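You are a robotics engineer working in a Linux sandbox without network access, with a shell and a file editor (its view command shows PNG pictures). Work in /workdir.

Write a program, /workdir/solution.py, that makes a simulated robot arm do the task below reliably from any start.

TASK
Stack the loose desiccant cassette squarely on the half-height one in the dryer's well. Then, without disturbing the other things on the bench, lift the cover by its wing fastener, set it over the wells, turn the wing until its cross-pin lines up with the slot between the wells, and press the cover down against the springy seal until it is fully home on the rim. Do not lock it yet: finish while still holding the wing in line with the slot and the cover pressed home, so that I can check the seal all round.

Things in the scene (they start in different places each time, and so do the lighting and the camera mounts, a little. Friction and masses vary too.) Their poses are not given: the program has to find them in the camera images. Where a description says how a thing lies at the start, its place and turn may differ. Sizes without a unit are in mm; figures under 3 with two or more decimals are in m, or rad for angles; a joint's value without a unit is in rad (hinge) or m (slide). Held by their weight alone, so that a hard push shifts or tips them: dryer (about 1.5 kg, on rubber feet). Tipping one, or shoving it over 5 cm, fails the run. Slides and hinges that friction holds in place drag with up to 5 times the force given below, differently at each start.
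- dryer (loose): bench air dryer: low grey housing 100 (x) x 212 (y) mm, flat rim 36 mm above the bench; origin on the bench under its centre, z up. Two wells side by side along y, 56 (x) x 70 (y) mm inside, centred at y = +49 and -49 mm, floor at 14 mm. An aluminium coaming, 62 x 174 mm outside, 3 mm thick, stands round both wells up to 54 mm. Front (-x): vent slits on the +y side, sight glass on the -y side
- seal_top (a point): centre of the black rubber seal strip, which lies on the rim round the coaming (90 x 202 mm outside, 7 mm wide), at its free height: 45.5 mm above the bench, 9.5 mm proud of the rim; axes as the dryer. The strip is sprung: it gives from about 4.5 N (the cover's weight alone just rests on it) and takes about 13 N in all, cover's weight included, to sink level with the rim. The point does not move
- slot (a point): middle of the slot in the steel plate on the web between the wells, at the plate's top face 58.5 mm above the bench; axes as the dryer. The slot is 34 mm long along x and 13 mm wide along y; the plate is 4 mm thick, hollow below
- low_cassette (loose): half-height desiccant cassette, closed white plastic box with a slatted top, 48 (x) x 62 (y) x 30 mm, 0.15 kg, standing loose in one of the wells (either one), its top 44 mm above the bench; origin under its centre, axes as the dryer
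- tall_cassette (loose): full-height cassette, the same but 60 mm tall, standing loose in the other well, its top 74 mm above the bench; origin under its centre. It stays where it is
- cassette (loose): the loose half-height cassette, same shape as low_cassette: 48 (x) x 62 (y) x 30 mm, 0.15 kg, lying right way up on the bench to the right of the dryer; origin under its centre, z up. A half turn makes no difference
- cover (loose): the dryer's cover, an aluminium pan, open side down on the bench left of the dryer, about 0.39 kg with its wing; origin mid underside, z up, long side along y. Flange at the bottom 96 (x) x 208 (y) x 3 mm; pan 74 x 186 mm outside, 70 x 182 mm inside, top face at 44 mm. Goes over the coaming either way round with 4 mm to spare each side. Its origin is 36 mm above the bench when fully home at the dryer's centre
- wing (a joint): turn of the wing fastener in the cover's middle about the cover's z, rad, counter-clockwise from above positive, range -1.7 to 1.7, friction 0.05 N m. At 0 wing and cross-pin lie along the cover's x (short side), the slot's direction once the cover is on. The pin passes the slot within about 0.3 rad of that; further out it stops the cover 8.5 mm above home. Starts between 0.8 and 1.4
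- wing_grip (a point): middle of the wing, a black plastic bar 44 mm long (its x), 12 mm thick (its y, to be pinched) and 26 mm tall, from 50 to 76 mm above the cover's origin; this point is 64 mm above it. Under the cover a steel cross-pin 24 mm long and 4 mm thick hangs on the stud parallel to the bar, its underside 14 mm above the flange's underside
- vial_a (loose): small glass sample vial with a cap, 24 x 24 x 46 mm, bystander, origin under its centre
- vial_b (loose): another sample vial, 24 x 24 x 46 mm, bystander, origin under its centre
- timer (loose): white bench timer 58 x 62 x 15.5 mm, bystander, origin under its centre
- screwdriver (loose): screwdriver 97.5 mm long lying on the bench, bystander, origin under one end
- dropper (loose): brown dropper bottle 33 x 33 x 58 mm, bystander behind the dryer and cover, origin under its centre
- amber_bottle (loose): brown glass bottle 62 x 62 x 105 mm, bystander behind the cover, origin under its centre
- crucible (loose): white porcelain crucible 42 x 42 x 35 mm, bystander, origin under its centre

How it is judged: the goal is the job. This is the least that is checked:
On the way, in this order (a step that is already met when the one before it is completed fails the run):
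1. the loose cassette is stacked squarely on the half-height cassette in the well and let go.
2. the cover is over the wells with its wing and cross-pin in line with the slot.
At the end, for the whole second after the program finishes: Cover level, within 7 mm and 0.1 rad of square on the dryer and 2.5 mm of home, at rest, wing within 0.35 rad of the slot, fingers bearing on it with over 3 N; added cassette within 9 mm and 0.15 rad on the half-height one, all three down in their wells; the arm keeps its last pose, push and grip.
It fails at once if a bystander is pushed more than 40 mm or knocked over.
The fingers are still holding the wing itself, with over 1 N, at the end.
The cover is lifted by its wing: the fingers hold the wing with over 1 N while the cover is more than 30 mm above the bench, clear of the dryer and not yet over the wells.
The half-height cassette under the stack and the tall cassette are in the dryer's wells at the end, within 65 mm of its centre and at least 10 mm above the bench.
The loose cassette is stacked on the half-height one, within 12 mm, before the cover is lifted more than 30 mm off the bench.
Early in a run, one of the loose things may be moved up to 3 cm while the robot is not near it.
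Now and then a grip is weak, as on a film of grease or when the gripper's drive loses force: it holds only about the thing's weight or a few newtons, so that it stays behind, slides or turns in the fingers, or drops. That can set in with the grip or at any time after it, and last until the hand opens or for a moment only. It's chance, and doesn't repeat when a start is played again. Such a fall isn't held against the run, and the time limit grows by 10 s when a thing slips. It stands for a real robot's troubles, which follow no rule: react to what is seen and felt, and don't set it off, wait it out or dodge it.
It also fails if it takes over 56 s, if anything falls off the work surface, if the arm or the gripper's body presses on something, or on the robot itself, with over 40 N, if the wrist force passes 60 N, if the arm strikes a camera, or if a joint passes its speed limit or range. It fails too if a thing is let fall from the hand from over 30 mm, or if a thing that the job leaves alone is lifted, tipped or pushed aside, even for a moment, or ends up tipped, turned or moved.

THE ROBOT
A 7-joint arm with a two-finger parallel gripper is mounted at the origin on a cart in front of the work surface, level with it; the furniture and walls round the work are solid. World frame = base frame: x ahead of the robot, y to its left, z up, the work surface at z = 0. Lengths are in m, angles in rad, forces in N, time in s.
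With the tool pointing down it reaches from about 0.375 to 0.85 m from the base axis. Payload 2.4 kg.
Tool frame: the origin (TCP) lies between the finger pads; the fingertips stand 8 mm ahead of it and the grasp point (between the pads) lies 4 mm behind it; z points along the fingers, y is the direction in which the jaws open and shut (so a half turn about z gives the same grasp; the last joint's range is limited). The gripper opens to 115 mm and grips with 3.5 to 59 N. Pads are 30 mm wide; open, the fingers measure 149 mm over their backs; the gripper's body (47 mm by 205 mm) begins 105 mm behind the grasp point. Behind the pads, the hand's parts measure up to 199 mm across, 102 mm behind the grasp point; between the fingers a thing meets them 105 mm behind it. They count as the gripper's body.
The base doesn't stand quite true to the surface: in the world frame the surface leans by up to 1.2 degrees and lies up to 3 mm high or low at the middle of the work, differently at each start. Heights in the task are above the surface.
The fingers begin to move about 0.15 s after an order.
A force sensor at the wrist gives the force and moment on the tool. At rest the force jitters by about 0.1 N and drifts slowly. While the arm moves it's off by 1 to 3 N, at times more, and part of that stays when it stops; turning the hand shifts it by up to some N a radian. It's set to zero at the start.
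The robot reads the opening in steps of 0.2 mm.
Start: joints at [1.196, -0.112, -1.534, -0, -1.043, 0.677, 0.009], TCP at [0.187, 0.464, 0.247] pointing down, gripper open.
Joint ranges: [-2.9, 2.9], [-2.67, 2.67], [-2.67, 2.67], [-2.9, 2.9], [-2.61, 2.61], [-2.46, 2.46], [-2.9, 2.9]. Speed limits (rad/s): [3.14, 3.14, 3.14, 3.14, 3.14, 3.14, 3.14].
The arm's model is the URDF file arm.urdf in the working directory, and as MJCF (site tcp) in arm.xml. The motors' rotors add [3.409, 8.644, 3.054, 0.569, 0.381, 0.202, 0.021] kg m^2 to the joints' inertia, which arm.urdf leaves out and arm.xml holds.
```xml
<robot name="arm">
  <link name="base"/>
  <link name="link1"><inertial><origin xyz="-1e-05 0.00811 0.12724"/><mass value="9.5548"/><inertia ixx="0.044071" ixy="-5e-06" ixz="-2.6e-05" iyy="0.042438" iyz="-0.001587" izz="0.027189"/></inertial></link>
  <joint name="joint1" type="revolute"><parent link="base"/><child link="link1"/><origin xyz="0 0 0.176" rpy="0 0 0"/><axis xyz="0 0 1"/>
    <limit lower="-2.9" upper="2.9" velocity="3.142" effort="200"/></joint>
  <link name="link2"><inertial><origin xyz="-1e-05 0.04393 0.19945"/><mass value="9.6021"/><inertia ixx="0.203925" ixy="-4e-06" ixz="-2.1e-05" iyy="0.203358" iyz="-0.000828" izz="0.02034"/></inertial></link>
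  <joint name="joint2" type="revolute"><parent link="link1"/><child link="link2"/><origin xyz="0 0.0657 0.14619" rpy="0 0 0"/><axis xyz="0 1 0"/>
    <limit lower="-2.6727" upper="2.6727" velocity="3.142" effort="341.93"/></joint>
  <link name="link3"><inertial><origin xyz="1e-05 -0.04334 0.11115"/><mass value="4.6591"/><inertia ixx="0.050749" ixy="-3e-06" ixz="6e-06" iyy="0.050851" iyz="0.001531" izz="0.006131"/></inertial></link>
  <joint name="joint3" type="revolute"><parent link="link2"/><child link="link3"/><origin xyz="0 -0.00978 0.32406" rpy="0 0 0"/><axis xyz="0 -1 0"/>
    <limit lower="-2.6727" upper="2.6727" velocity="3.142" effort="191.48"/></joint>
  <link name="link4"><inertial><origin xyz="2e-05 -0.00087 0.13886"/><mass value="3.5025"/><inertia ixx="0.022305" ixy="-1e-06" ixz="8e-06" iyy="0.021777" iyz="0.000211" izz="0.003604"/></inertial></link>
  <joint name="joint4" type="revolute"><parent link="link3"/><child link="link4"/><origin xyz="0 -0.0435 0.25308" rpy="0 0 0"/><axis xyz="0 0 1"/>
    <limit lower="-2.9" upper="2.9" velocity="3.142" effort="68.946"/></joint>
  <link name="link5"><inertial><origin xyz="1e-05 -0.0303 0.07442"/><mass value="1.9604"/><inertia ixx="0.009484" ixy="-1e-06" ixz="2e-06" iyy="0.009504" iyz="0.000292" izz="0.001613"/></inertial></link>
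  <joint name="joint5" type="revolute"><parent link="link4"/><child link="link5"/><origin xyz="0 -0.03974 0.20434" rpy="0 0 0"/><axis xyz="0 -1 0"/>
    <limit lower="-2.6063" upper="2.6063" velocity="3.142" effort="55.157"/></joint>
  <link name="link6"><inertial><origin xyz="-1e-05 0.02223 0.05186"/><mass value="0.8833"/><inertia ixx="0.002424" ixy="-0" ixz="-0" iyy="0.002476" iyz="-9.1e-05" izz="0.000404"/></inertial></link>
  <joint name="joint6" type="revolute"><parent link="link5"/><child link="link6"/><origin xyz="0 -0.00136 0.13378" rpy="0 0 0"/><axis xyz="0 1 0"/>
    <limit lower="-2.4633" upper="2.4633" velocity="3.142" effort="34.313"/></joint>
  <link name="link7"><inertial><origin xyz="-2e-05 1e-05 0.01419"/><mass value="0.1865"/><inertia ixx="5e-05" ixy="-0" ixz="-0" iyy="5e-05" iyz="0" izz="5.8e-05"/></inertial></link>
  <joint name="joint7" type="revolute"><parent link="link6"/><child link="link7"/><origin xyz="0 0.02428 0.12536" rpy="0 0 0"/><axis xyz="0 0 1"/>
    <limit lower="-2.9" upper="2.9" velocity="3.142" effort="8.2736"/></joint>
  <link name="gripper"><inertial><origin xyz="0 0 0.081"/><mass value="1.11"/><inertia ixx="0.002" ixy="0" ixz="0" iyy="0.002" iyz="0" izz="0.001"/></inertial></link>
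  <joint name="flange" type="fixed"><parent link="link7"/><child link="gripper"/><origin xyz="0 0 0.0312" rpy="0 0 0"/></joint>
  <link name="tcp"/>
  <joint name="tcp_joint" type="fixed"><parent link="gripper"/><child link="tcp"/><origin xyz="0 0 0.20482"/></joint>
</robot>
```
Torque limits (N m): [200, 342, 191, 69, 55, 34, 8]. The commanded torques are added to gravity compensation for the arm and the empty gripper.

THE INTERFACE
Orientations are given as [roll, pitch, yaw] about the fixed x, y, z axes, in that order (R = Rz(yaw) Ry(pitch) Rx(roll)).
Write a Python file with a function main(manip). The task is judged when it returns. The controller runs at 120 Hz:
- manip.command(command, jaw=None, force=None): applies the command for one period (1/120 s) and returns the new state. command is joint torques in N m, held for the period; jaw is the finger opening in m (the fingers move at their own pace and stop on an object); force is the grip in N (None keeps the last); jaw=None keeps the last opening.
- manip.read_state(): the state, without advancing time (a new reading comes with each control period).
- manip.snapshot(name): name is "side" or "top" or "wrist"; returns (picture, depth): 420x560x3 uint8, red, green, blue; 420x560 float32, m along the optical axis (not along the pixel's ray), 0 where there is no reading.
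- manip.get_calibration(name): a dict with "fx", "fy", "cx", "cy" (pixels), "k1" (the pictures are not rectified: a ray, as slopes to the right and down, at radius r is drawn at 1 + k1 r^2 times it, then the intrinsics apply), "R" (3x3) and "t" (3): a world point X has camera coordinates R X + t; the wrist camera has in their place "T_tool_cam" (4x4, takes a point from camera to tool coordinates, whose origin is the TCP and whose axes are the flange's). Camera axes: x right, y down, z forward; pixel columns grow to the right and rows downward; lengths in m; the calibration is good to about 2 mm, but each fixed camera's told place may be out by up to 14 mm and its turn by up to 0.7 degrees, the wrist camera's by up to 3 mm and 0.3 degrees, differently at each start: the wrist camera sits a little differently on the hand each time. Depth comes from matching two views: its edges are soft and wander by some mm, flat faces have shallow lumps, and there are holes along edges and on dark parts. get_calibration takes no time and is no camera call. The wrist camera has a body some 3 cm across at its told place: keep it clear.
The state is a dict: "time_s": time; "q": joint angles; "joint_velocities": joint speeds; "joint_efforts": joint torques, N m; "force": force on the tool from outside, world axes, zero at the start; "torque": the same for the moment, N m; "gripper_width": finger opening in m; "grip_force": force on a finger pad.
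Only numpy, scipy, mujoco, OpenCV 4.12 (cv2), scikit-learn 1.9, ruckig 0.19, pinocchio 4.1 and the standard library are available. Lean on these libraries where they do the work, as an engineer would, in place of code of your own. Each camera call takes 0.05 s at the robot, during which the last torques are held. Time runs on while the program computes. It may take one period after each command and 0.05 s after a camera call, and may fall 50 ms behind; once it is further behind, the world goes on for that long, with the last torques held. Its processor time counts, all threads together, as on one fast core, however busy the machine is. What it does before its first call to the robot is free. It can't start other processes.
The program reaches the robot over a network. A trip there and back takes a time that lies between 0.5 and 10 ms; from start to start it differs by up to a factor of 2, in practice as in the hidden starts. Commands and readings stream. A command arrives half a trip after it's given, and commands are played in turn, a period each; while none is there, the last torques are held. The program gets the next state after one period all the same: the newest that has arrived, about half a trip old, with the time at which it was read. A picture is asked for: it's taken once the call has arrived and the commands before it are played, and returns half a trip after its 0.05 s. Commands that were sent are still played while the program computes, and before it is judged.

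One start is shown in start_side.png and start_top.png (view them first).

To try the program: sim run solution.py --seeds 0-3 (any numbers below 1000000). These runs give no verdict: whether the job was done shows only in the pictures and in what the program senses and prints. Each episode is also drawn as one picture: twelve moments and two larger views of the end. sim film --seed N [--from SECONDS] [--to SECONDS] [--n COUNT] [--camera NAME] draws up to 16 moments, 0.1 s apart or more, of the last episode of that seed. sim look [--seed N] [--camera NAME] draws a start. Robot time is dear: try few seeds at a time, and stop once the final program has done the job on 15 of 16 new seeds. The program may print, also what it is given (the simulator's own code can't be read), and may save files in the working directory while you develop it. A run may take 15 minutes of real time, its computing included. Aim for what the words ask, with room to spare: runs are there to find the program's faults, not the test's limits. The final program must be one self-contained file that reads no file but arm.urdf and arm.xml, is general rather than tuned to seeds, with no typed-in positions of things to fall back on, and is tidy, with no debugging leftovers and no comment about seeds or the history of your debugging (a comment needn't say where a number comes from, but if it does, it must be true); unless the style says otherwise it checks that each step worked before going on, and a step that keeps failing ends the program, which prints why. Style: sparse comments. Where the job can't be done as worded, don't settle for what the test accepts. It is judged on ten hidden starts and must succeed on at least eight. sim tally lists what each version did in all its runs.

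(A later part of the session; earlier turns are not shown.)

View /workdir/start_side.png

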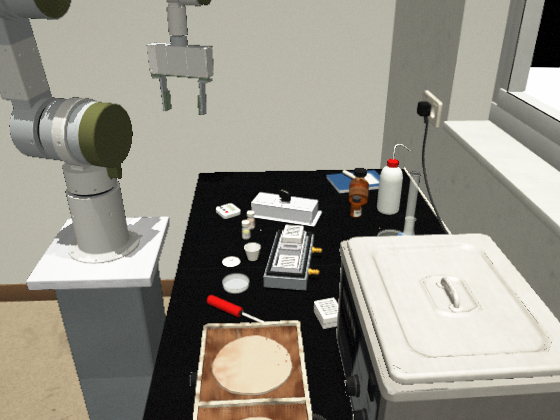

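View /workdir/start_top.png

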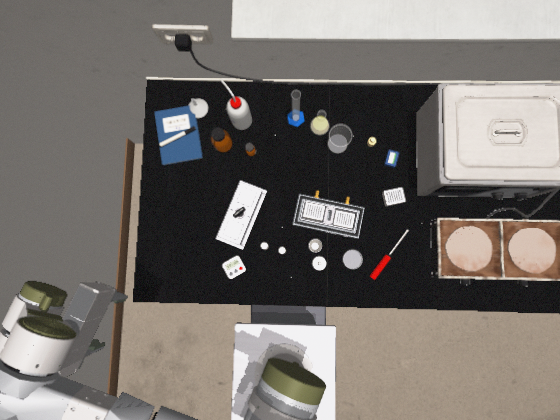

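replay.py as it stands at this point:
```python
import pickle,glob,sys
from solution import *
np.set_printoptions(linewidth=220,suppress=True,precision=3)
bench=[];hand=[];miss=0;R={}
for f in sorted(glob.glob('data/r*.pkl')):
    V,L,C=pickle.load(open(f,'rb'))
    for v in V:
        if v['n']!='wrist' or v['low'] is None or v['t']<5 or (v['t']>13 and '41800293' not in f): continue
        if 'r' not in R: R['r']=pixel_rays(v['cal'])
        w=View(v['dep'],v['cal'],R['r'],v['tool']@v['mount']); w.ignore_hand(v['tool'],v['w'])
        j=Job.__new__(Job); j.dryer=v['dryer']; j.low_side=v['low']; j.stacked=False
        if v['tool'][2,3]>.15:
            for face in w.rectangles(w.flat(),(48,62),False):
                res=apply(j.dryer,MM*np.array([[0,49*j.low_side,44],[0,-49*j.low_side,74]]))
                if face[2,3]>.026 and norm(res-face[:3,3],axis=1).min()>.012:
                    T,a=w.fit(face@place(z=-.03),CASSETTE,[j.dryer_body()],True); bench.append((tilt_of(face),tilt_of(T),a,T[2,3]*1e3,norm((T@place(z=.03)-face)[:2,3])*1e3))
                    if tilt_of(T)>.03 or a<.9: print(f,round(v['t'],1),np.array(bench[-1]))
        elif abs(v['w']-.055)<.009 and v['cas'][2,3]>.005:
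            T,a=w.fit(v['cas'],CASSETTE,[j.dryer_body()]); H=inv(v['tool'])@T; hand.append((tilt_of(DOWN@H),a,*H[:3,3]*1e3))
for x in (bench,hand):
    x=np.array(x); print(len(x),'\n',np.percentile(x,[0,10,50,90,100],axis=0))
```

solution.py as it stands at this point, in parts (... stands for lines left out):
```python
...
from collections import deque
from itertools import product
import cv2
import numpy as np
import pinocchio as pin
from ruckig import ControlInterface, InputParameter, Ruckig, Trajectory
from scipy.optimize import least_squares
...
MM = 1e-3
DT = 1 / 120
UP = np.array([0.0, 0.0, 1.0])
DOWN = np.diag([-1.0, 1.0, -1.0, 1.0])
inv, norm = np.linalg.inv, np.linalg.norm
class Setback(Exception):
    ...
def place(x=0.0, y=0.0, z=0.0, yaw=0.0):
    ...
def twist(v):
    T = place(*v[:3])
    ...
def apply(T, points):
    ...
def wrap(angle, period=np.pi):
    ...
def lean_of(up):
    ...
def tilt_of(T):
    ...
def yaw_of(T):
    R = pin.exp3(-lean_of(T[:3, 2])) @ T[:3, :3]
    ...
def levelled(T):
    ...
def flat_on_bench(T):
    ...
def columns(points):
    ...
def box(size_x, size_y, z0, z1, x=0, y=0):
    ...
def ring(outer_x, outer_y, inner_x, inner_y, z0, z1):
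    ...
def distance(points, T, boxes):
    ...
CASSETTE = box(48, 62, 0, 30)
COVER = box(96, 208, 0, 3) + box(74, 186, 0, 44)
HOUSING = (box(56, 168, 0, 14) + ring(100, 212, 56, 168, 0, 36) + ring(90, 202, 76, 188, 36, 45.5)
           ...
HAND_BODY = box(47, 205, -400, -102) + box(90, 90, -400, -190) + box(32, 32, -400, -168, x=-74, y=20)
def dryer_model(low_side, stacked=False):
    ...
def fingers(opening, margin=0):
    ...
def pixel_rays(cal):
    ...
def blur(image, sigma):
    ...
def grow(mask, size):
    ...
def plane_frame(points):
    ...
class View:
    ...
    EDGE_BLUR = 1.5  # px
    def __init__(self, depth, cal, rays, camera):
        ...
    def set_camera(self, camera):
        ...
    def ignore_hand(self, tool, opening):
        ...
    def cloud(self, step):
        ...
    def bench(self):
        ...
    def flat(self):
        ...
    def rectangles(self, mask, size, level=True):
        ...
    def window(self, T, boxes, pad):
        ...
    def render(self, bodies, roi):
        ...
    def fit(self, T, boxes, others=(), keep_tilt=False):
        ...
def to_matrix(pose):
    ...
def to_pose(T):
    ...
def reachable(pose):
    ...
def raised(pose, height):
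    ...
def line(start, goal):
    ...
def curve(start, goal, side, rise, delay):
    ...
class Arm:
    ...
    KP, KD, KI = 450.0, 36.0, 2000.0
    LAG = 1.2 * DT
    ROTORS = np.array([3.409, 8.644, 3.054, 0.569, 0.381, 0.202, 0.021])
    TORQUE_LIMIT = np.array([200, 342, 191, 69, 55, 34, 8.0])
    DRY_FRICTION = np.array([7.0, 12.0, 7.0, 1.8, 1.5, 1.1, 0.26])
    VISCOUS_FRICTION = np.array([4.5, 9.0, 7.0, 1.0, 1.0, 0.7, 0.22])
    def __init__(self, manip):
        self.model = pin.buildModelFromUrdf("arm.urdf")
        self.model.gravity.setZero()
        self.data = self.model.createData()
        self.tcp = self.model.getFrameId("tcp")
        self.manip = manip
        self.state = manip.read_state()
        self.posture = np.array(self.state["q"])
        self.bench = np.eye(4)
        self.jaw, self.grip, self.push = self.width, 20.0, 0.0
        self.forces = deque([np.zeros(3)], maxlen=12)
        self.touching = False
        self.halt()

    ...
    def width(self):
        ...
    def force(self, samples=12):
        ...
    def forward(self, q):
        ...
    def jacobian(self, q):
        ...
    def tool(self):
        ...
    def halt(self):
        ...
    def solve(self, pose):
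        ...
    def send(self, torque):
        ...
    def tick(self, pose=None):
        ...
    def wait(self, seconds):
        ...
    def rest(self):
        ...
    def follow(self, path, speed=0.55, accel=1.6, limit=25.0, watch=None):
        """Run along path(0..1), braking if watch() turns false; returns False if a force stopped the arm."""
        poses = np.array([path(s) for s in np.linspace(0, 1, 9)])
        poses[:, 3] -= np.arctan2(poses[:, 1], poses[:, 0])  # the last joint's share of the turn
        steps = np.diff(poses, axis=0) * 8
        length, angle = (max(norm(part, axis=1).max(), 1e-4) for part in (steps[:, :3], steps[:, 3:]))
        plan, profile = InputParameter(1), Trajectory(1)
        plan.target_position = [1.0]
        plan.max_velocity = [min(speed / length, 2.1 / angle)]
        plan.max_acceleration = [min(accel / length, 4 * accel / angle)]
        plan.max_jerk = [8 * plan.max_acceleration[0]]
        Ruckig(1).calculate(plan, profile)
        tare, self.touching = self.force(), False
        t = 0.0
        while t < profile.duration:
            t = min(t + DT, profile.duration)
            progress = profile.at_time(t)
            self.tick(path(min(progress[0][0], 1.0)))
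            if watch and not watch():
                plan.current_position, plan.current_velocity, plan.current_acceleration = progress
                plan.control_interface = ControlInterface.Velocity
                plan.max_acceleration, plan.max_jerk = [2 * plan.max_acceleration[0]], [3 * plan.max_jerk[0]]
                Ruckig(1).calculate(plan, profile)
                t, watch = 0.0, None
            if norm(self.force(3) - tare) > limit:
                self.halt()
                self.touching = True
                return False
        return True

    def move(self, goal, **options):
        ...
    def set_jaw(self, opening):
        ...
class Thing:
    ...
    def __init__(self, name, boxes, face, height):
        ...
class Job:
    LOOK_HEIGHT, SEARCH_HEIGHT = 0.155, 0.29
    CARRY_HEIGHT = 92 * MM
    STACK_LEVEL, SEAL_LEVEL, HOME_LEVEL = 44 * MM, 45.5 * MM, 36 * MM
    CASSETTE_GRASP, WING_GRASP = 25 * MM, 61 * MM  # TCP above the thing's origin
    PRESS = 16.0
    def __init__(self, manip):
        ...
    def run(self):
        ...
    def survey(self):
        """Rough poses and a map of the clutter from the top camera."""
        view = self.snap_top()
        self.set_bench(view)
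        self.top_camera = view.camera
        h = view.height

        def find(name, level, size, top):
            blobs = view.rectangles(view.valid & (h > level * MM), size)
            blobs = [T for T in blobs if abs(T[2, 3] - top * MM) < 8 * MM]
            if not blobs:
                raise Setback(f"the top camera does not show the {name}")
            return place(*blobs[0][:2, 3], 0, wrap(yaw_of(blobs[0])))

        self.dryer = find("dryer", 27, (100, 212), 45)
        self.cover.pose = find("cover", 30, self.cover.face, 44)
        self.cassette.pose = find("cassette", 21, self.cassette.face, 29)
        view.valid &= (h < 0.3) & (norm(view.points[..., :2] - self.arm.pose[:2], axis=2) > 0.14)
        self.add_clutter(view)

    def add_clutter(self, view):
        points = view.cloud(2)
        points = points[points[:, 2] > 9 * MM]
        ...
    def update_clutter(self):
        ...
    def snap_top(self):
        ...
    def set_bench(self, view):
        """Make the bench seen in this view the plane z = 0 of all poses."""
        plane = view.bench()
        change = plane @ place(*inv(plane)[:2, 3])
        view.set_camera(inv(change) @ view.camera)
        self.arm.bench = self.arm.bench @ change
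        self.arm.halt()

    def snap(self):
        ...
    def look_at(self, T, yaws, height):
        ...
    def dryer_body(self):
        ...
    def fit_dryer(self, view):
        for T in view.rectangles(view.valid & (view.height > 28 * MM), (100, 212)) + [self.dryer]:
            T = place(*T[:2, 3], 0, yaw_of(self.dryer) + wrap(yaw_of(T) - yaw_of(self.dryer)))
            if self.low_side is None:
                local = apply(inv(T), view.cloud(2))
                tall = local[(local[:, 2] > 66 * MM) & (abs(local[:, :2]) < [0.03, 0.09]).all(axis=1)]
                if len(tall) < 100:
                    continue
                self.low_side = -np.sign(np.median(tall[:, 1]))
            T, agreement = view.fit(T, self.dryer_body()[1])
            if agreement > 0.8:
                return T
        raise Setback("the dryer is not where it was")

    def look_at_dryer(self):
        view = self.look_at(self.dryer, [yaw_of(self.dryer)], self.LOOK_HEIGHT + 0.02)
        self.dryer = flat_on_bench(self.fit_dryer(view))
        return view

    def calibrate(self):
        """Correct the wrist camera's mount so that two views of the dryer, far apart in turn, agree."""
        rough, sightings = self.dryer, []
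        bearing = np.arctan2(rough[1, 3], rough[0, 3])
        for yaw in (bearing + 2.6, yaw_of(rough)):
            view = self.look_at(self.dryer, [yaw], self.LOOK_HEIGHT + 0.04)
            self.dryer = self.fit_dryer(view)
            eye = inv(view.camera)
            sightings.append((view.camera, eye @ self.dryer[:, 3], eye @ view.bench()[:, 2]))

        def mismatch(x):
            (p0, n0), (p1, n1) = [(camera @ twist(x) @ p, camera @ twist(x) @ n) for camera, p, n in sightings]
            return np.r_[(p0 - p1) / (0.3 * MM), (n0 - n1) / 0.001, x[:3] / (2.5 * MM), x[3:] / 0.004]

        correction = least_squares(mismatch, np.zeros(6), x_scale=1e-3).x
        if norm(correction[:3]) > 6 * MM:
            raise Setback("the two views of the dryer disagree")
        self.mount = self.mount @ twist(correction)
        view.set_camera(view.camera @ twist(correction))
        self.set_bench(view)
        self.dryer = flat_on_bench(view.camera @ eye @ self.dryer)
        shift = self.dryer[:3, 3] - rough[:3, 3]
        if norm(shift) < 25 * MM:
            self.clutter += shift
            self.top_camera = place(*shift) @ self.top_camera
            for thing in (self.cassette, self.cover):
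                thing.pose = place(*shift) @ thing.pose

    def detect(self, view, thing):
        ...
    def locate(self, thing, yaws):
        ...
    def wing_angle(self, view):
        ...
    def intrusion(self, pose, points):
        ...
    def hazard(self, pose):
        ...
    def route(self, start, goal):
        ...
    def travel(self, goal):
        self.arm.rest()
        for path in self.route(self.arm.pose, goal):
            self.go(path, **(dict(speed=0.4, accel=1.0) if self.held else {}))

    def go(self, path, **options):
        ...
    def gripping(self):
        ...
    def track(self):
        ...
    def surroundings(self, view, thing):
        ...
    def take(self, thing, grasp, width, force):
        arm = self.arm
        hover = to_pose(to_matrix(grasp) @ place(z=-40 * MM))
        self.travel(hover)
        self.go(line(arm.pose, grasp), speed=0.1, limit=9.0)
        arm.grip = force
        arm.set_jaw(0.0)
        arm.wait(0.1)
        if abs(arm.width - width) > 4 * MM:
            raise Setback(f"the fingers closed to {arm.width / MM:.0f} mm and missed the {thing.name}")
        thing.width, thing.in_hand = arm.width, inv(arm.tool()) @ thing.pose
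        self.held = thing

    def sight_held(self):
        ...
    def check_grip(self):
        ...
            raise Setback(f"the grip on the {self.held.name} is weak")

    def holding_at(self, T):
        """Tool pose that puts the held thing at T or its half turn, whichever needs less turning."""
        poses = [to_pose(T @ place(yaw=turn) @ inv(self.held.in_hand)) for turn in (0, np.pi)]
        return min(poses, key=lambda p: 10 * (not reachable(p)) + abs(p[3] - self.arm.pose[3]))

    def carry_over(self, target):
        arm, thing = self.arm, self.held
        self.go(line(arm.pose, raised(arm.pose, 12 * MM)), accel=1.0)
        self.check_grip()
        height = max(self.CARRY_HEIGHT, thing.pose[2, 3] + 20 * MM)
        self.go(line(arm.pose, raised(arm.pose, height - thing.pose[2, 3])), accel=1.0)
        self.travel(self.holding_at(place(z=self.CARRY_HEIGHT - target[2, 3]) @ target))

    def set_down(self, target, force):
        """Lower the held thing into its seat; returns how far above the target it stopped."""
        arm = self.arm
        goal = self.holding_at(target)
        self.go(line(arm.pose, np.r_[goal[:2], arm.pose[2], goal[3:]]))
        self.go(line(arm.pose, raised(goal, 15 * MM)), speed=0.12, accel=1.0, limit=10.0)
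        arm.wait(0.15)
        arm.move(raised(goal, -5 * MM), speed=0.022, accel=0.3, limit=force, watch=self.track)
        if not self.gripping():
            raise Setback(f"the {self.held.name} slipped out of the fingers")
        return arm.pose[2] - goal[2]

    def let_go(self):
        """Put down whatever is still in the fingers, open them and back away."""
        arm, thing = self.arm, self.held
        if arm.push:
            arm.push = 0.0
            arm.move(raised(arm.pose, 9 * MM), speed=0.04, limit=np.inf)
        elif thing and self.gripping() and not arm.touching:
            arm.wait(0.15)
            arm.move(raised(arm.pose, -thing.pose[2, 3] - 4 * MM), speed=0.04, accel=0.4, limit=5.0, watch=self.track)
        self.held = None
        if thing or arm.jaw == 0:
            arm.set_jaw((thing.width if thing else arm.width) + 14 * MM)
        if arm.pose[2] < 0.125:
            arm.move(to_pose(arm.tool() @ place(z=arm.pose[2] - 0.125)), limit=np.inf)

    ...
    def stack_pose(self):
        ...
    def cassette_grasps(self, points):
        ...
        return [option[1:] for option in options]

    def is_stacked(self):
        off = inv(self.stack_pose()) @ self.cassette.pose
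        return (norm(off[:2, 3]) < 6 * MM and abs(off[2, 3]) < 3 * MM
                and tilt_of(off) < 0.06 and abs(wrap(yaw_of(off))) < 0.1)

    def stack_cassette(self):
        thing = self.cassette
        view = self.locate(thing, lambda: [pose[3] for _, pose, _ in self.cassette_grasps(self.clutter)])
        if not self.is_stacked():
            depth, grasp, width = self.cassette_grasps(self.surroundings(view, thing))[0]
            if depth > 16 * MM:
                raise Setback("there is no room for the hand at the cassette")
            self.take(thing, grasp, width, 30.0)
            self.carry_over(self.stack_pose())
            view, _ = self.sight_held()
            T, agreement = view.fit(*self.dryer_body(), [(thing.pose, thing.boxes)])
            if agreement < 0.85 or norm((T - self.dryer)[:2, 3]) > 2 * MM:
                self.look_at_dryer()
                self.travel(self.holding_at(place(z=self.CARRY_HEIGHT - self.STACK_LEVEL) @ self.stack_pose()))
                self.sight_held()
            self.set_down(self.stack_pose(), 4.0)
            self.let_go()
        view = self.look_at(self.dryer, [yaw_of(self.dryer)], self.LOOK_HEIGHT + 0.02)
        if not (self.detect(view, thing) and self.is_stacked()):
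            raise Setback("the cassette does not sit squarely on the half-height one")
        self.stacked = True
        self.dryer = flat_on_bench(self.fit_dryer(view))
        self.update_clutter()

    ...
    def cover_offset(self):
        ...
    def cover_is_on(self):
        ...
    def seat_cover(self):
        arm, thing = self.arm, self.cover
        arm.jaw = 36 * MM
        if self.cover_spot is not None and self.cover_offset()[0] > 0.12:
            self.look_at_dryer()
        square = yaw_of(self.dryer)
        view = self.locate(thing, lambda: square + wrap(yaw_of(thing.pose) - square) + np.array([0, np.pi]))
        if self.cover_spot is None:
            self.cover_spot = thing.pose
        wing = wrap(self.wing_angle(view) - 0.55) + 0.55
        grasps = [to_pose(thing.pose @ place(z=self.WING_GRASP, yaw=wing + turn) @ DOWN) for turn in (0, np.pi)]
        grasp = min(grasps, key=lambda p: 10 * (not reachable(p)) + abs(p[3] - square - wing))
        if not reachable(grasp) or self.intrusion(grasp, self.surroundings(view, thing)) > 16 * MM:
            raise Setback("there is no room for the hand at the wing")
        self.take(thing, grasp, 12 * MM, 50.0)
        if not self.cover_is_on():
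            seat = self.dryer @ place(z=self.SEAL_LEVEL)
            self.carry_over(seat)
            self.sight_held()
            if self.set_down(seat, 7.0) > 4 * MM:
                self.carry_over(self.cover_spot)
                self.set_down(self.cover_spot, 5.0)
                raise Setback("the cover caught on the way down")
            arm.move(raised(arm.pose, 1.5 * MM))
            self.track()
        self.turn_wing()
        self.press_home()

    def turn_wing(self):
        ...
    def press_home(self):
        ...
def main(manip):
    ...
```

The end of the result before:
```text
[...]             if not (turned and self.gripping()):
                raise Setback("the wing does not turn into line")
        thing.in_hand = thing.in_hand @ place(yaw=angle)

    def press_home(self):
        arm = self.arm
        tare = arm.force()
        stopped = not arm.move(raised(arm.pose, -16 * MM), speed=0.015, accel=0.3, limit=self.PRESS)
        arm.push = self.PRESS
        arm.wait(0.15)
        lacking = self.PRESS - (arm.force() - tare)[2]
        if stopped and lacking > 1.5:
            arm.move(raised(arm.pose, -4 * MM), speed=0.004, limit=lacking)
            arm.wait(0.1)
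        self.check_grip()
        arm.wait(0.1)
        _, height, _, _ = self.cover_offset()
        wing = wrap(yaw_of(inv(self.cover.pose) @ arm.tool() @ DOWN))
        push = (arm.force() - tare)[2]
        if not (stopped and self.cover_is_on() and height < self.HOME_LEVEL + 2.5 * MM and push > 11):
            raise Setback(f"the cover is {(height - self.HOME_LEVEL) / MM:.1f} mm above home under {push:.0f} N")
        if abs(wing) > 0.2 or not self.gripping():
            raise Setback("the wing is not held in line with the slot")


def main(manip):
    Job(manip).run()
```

```bash
cd /workdir; python - <<'E'
s=open('solution.py').read()
def rep(a,b):
    global s
    assert s.count(a)==1,(a,s.count(a)); s=s.replace(a,b)
rep("""        def find(name, level, size, top):
            blobs = view.rectangles(view.valid & (h > level * MM), size)
            blobs = [T for T in blobs if abs(T[2, 3] - top * MM) < 8 * MM]
            if not blobs:
                raise Setback(f"the top camera does not show the {name}")
            return place(*blobs[0][:2, 3], 0, wrap(yaw_of(blobs[0])))

        self.dryer = find("dryer", 27, (100, 212), 45)
        self.cover.pose = find("cover", 30, self.cover.face, 44)
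        self.cassette.pose = find("cassette", 21, self.cassette.face, 29)
""","""        def find(name, size, top, bands, unlike=None):
            for low, high in bands:
                for T in view.rectangles(view.valid & (h > low * MM) & (h < high * MM), size):
                    if abs(T[2, 3] - top * MM) < 8 * MM and (unlike is None or norm((T - unlike)[:2, 3]) > 0.06):
                        return place(*T[:2, 3], 0, wrap(yaw_of(T)))
            raise Setback(f"the top camera does not show the {name}")

        self.cover.pose = find("cover", self.cover.face, 44, [(33, 90), (38, 90)])
        self.dryer = find("dryer", (98, 210), 46, [(32, 90), (26, 90), (38, 90)], self.cover.pose)
        self.cassette.pose = find("cassette", self.cassette.face, 29, [(21, 38), (25, 36), (17, 38)])
""")
rep("""        for T in view.rectangles(view.valid & (view.height > 28 * MM), (100, 212)) + [self.dryer]:""",
"""        mask = view.valid & (view.height > 32 * MM) & (view.height < 82 * MM)
        for T in view.rectangles(mask, (100, 212)) + [self.dryer]:""")
rep("""        view = self.look_at(self.dryer, [yaw_of(self.dryer)], self.LOOK_HEIGHT + 0.02)
        self.dryer = flat_on_bench(self.fit_dryer(view))
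        return view
""","""        return self.look_at(self.dryer, [yaw_of(self.dryer)], self.LOOK_HEIGHT + 0.02)

    def update_dryer(self, view):
        self.dryer = flat_on_bench(self.fit_dryer(view))
""")
rep("dict(speed=0.4, accel=1.0)","dict(speed=0.3, accel=1.0)")
rep("place(z=-40 * MM))\n        self.travel(hover)\n        self.go(line(arm.pose, grasp), speed=0.1, limit=9.0)","place(z=-52 * MM))\n        self.travel(hover)\n        self.go(line(arm.pose, grasp), speed=0.1, limit=9.0)")
rep("""        self.go(line(arm.pose, raised(goal, 15 * MM)), speed=0.12, accel=1.0, limit=10.0)
        arm.wait(0.15)
        arm.move(raised(goal, -5 * MM), speed=0.022, accel=0.3, limit=force, watch=self.track)
""","""        if arm.move(raised(goal, 15 * MM), speed=0.1, accel=1.0, limit=9.0, watch=self.track) and self.gripping():
            arm.wait(0.15)
            arm.move(raised(goal, -5 * MM), speed=0.022, accel=0.3, limit=force, watch=self.track)
""")
rep("""        self.go(line(arm.pose, raised(arm.pose, 12 * MM)), accel=1.0)
        self.check_grip()
        height = max(self.CARRY_HEIGHT, thing.pose[2, 3] + 20 * MM)
        self.go(line(arm.pose, raised(arm.pose, height - thing.pose[2, 3])), accel=1.0)
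        self.travel(self.holding_at(place(z=self.CARRY_HEIGHT - target[2, 3]) @ target))
""","""        self.go(line(arm.pose, raised(arm.pose, 12 * MM)), accel=1.0)
        self.check_grip()
        self.lift()
        self.hover_over(target)

    def lift(self):
        rise = max(self.CARRY_HEIGHT - self.held.pose[2, 3], 20 * MM)
        self.go(line(self.arm.pose, raised(self.arm.pose, rise)), accel=1.0)

    def hover_over(self, target):
        self.travel(self.holding_at(place(z=self.CARRY_HEIGHT - target[2, 3]) @ target))
""")
rep("""    def carry_over(self, target):
        arm, thing = self.arm, self.held
""","""    def carry_over(self, target):
        arm = self.arm
""")
rep("not arm.touching:","not arm.supported:")
rep("self.touching = False\n","self.supported = False\n")
rep("tare, self.touching = self.force(), False","tare, self.supported = self.force(), False")
rep("self.touching = True","self.supported = (self.force(3) - tare)[2] > limit / 2")
rep("""            arm.set_jaw((thing.width if thing else arm.width) + 14 * MM)
        if arm.pose[2] < 0.125:
            arm.move(to_pose(arm.tool() @ place(z=arm.pose[2] - 0.125)), limit=np.inf)
""","""            arm.set_jaw(min(max(thing.width if thing else 0, arm.width) + 14 * MM, 0.115))
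        if arm.pose[2] < 0.16:
            arm.move(to_pose(arm.tool() @ place(z=-max(0.125 - arm.pose[2], 35 * MM))), limit=np.inf)
""")
rep("""        thing = self.cassette
        view = self.locate""","""        thing, self.stacked = self.cassette, False
        view = self.locate""")
rep("""            view, _ = self.sight_held()
            T, agreement = view.fit(*self.dryer_body(), [(thing.pose, thing.boxes)])
            if agreement < 0.85 or norm((T - self.dryer)[:2, 3]) > 2 * MM:
                self.look_at_dryer()
                self.travel(self.holding_at(place(z=self.CARRY_HEIGHT - self.STACK_LEVEL) @ self.stack_pose()))
                self.sight_held()
            self.set_down(self.stack_pose(), 4.0)
            self.let_go()
        view = self.look_at(self.dryer, [yaw_of(self.dryer)], self.LOOK_HEIGHT + 0.02)
""","""            self.insert_cassette()
            self.let_go()
        view = self.look_at_dryer()
""")
rep("""        self.stacked = True
        self.dryer = flat_on_bench(self.fit_dryer(view))
""","""        self.stacked = True
        self.update_dryer(view)
""")
rep("""    def stack_cassette(self):""","""    def insert_cassette(self):
        \"\"\"Lower it into the well, measuring the dryer anew if that has moved or the cassette catches.\"\"\"
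        view, _ = self.sight_held()
        T, agreement = view.fit(*self.dryer_body(), [(self.cassette.pose, CASSETTE)])
        if agreement > 0.85 and norm((T - self.dryer)[:2, 3]) < 2 * MM:
            if self.set_down(self.stack_pose(), 4.0) < 5 * MM:
                return
            self.lift()
        self.update_dryer(self.look_at_dryer())
        self.hover_over(self.stack_pose())
        self.sight_held()
        if self.set_down(self.stack_pose(), 4.0) > 5 * MM:
            raise Setback("the cassette caught on the way down")

    def stack_cassette(self):""")
rep("""        if self.cover_spot is not None and self.cover_offset()[0] > 0.12:
            self.look_at_dryer()
""","")
rep("""                self.set_down(self.cover_spot, 5.0)
""","""                self.set_down(self.cover_spot, 5.0)
                self.let_go()
                self.update_dryer(self.look_at_dryer())
""")
open('solution.py','w').write(s)
E
cat > sv.py <<'E'
import pickle,glob,types
from solution import *
np.set_printoptions(linewidth=220,suppress=True,precision=1)
rays=None
for f in sorted(glob.glob('data/r*.pkl')):
    V,L,C=pickle.load(open(f,'rb')); v=V[0]; c=v['cal']
    if rays is None: rays=pixel_rays(c)
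    j=Job.__new__(Job); j.top_cal=c; j.top_rays=rays; j.top_camera=inv(np.vstack([np.c_[c['R'],c['t']],[0,0,0,1]])); j.clutter=np.empty((0,3))
    j.cassette=Thing('c',CASSETTE,(48,62),30); j.cover=Thing('c',COVER,(74,186),44)
    j.arm=types.SimpleNamespace(rest=lambda:0,halt=lambda:0,bench=np.eye(4),pose=np.array([.187,.464,.24])); j.manip=types.SimpleNamespace(snapshot=lambda n:(0,v['dep']))
    log=[]; o=View.rectangles
    def r(s,m,size,level=True):
        x=o(s,m,size,level); log.append([round(T[2,3]*1e3) for T in x]); return x
    View.rectangles=r; j.survey(); View.rectangles=o
    w=V[1]; print(f[5:14],log,[ (a-b)[:2,3]*1e3 for a,b in ((j.dryer,w['dryer']),(j.cover.pose,w['cov']),(j.cassette.pose,w['cas']))], (V[-1]['dryer']-j.dryer)[:2,3]*1e3)
E
OMP_NUM_THREADS=1 python sv.py
```

```text
r35620749 [[43, 44], [44, 43], [28]] [array([-1.1,  0.2]), array([-0.4,  0.1]), array([0., 0.])] [-2.7  5. ]
r36243197 [[44, 44], [44, 44], [28]] [array([-0.3, -0.9]), array([ 0.1, -0.5]), array([0., 0.])] [ 12.  -12.7]
r36397053 [[44], [44, 44], [29]] [array([-3.1,  0.9]), array([-0.8,  1.1]), array([0., 0.])] [-7.1  2. ]
r36425402 [[44, 43], [43, 44], [31]] [array([-1.8,  1. ]), array([-0.3,  0.1]), array([0., 0.])] [15.7 -0.2]
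r36470583 [[44, 43], [43, 44], [28]] [array([-2.3,  0.1]), array([-0.7, -0.1]), array([0., 0.])] [ 3.9 16.8]
r36499731 [[43, 43], [43, 43], [29]] [array([-0.7,  0.4]), array([ 0.1, -0. ]), array([0., 0.])] [5.4 7.1]
r36628519 [[44, 43], [43, 44], [30]] [array([-0.7,  1. ]), array([0.9, 0.4]), array([0., 0.])] [4.9 8.4]
r38169591 [[44, 44], [44, 44], [28]] [array([-0.3, -0.9]), array([ 0.1, -0.5]), array([0., 0.])] [ 13.2 -15.7]
r38249282 [[44, 43], [43, 44], [28]] [array([-2.3,  0.1]), array([-0.7, -0.1]), array([0., 0.])] [ 4.6 15.8]
r38344495 [[44], [44, 44], [30]] [array([-1.3,  0.7]), array([ 1. , -0.6]), array([0., 0.])] [ 7.3 -4.1]
r38349436 [[44, 43], [43, 44], [27]] [array([-1. ,  1.5]), array([-0.3, -0.1]), array([0., 0.])] [7.1 9.9]
r38351905 [[44, 44], [44, 44], [29]] [array([-2.3,  0.2]), array([-0.2,  0.4]), array([0., 0.])] [-8.7  2.6]
r38355794 [[44, 43], [43, 44], [28]] [array([-0.1, -0.2]), array([-1.1, -0.4]), array([0., 0.])] [1.9 3.4]
r38409587 [[45, 44], [44, 45], [29]] [array([-1.7, -0.1]), array([-0.2,  0.2]), array([0., 0.])] [26.7  6.3]
r38410322 [[44, 44], [44, 44], [28]] [array([-0.1,  0.9]), array([ 0.3, -2.2]), array([0., 0.])] [ 2.4 -5.9]
r38819813 [[44, 44], [44, 44], [28]] [array([-0.3, -0.9]), array([ 0.1, -0.5]), array([0., 0.])] [ 12.  -12.7]
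r39105171 [[44, 43], [43, 44], [28]] [array([-2.3,  0.1]), array([-0.7, -0.1]), array([0., 0.])] [ 3.9 16.8]
r39408895 [[44], [44, 44], [30]] [array([-1.3,  0.7]), array([ 1. , -0.6]), array([0., 0.])] [ 7.2 -0.5]
r39412391 [[44, 43], [43, 44], [27]] [array([-1. ,  1.5]), array([-0.3, -0.1]), array([0., 0.])] [ 5.5 11.2]
r39427137 [[44, 44], [44, 44], [29]] [array([-2.3,  0.2]), array([-0.2,  0.4]), array([0., 0.])] [-9.9  1.4]
r39433168 [[44, 43], [43, 44], [28]] [array([-0.1, -0.2]), array([-1.1, -0.4]), array([0., 0.])] [0.8 5. ]
r39662519 [[45, 44], [44, 45], [29]] [array([-1.7, -0.1]), array([-0.2,  0.2]), array([0., 0.])] [23.2  7.2]
r39663427 [[44, 44], [44, 44], [28]] [array([-0.1,  0.9]), array([ 0.3, -2.2]), array([0., 0.])] [ 2.4 -5.1]
r40532071 [[44, 43], [43, 44], [30]] [array([-0.1, -0.1]), array([-0.,  0.]), array([0., 0.])] [-8.7 -3.8]
r40814725 [[44, 44], [44, 44], [30]] [array([-1.2,  0.2]), array([-0.6, -0.8]), array([0., 0.])] [ 3.9 -7.8]
r41096717 [[44, 43], [43, 44], [29]] [array([-2. ,  1.9]), array([ 0.5, -0.4]), array([0., 0.])] [ 4.3 -3.2]
r41410366 [[43, 43], [43, 43], [28]] [array([-0.4,  1.7]), array([0.4, 0. ]), array([0., 0.])] [13.  14.6]
r41800293 [[43, 43], [43, 43], [28]] [array([-0.3,  1.1]), array([ 0.2, -0.5]), array([0., 0.])] [18.3 -5.8]
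```

```bash
cd /workdir; python - <<'E'
s=open('solution.py').read()
def rep(a,b):
    global s
    assert s.count(a)==1,(a,s.count(a)); s=s.replace(a,b)
rep("""        self.arm.bench = self.arm.bench @ change
        self.arm.halt()
""","""        self.arm.bench = self.arm.bench @ change
        self.arm.halt()
        return change
""")
rep("""        self.set_bench(view)
        self.dryer = flat_on_bench(view.camera @ eye @ self.dryer)
        shift = self.dryer[:3, 3] - rough[:3, 3]
        if norm(shift) < 25 * MM:
            self.clutter += shift
            self.top_camera = place(*shift) @ self.top_camera
            for thing in (self.cassette, self.cover):
                thing.pose = place(*shift) @ thing.pose
""","""        change = self.set_bench(view)
        self.dryer = flat_on_bench(view.camera @ eye @ dryer)
        self.align_survey((self.dryer - rough)[:2, 3], (inv(change) @ self.top_camera - self.top_camera)[:2, 3])

    def align_survey(self, dryer_shift, tilt_shift):
        \"\"\"Shift the survey onto the wrist camera's dryer, unless that is too far off not to have been moved.\"\"\"
        shift = place(*(dryer_shift if norm(dryer_shift - tilt_shift) < 18 * MM else tilt_shift))
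        self.clutter = apply(shift, self.clutter)
        self.top_camera = shift @ self.top_camera
        for thing in (self.cassette, self.cover):
            thing.pose = shift @ thing.pose
""")
rep("""        rough, sightings = self.dryer, []
""","""        rough, dryer, sightings = self.dryer, self.dryer, []
""")
rep("""            view = self.look_at(self.dryer, [yaw], self.LOOK_HEIGHT + 0.04)
            self.dryer = self.fit_dryer(view)
""","""            view = self.look_at(dryer, [yaw], self.LOOK_HEIGHT + 0.04)
            dryer = self.fit_dryer(view)
""")
rep("eye @ self.dryer[:, 3]","eye @ dryer[:, 3]")
open('solution.py','w').write(s)
E
cat >> dev_tail.py <<'E'
_al=Job.align_survey
def al(s,a,b): print('align',a*1e3,b*1e3); _al(s,a,b)
Job.align_survey=al
E
mk(){ cat solution.py dev_tail.py fault_tail.py > f$1.py; printf "FAULT=$3\n$4\n" >> f$1.py; sim run f$1.py --seeds $2 > f$1.txt; cat f$1.txt; }
NO="('drop','none',None)"
mk A 18 "$NO" "_l=Job.carry_over\ndef co(s,T):\n    if s.held is s.cassette and not hasattr(s,'x'): s.x=1; s.dryer=place(.018,-.02)@s.dryer; T=s.stack_pose()\n    _l(s,T)\nJob.carry_over=co" 
grep -q Traceback fA.txt || {
mk B 19 "$NO" "_u=Job.update_clutter\ndef uc(s):\n    _u(s); s.dryer=place(.007,-.004)@s.dryer\nJob.update_clutter=uc"
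mk C 20 "('grease','cover',lambda j,d,z:True)" "_g=Job.cassette_grasps\ndef cg(s,p):\n    o=_g(s,p); return [x for x in o if norm(x[1][4:])>.1 and x[2]==o[0][2]]+o\nJob.cassette_grasps=cg"
}
```

```text
seed 18: ran (31.62 s, 0.58 s of it while the program computed)
  peaks (forces smoothed over 0.04 s; joint_speed as a share of its limit): {'wrist_N': 32.29, 'joint_speed': 0.67}
  printed:
    align [ 0.3 -5.7] [ 0.3 -9.6]
    0.1-4.4 calibrate [-0.6 -2.9 -0.7]
    5.6-7.6 take w 47.7 f 29.9 yaw -0.03 lean 0.00 at [ 486.9 -264.2   25.1]
    8.0-8.1 sight_held slip 0.1 [ 0.4  0.9 25.8] f 29.9
    10.2-10.3 sight_held slip 3.3 [-0.1  1.1 28.9] f 30.0
    13.7-13.9 sight_held slip 0.2 [-0.1  0.8 29. ] f 30.0
    13.9-15.6 set_down 0.5
    18.0-18.0 is_stacked True [-0.3 -0.2  0.5] yaw -3.125 tilt 0.000
    19.5-21.9 take w 11.9 f 49.9 yaw 2.10 lean 0.00 at [561.  250.5  61.4]
    22.3-22.5 sight_held slip 0.1 [ 0.3  0.1 61.5] f 49.9
    25.1-25.2 sight_held slip 0.1 [ 0.2  0.  61.5] f 49.9
    25.2-26.9 set_down -0.4
    30.0-30.1 sight_held slip 0.4 [ 0.3  0.2 61.4] f 50.0
    29.1-30.3 press_home [-0.5 -0.2 36.8] yaw 0.009 tilt 0.010 wing -0.012 F [-0.   1.7 18.2]
    Cover home, wing in line with the slot; holding.
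    data/r43461220.pkl
seed 18 drawn, picture: /workdir/pics/film_34_18.png
1 run
seed 19: ran (45.87 s, 0.59 s of it while the program computed)
  peaks (forces smoothed over 0.04 s; joint_speed as a share of its limit): {'wrist_N': 31.06, 'joint_speed': 0.67}
  printed:
    align [ -6.3 -12.1] [-4.2 -5.4]
    0.1-4.3 calibrate [ 1.3 -2.2 -0.5]
    5.8-10.5 take w 47.9 f 29.9 yaw 1.92 lean 0.00 at [ 572.2 -327.    24.8]
    10.8-11.0 sight_held slip 0.5 [-0.4  0.5 26.6] f 29.9
    13.8-13.9 sight_held slip 0.2 [-0.2  0.9 26.5] f 30.0
    13.9-15.8 set_down -0.6
    18.1-18.1 is_stacked True [ 1.2 -0.5  0. ] yaw -3.135 tilt 0.000
    19.5-21.8 take w 11.9 f 50.0 yaw 1.58 lean 0.00 at [483.  277.9  61. ]
    22.2-22.3 sight_held slip 0.5 [ 0.4 -0.  61.9] f 50.0
    24.7-24.8 sight_held slip 0.1 [ 0.3 -0.1 61.9] f 50.0
    24.8-26.1 set_down 8.2
    26.5-26.6 sight_held slip 0.2 [ 0.4 -0.  61.8] f 50.0
    28.7-30.8 set_down -0.3
    33.1 s, seat_cover: the cover caught on the way down
    34.4-36.6 take w 11.9 f 50.0 yaw 1.57 lean 0.00 at [482.5 278.   61. ]
    37.0-37.2 sight_held slip 0.4 [ 0.5 -0.1 61.8] f 50.0
    39.4-39.5 sight_held slip 0.2 [ 0.3 -0.1 61.9] f 50.0
    39.5-41.3 set_down -1.2
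    44.2-44.4 sight_held slip 0.5 [ 0.4  0.2 61.6] f 50.0
    43.3-44.6 press_home [-0.2  0.8 36.1] yaw -0.046 tilt 0.009 wing 0.043 F [-1.   0.9 18.4]
    Cover home, wing in line with the slot; holding.
    data/r43850725.pkl
seed 19 drawn, picture: /workdir/pics/film_35_19.png
1 run
seed 20: ran (4.95 s)
  peaks (forces smoothed over 0.04 s; joint_speed as a share of its limit): {'wrist_N': 2.3, 'joint_speed': 0.66}
  printed:
    2.2 s, calibrate: the dryer is not where it was
    2.6 s, calibrate: the dryer is not where it was
    2.9 s, calibrate: the dryer is not where it was
    3.3 s, calibrate: the dryer is not where it was
    3.6 s, calibrate: the dryer is not where it was
    Stopped: calibrate keeps failing.
    data/r43946936.pkl
seed 20 drawn, picture: /workdir/pics/film_36_20.png
1 run
```

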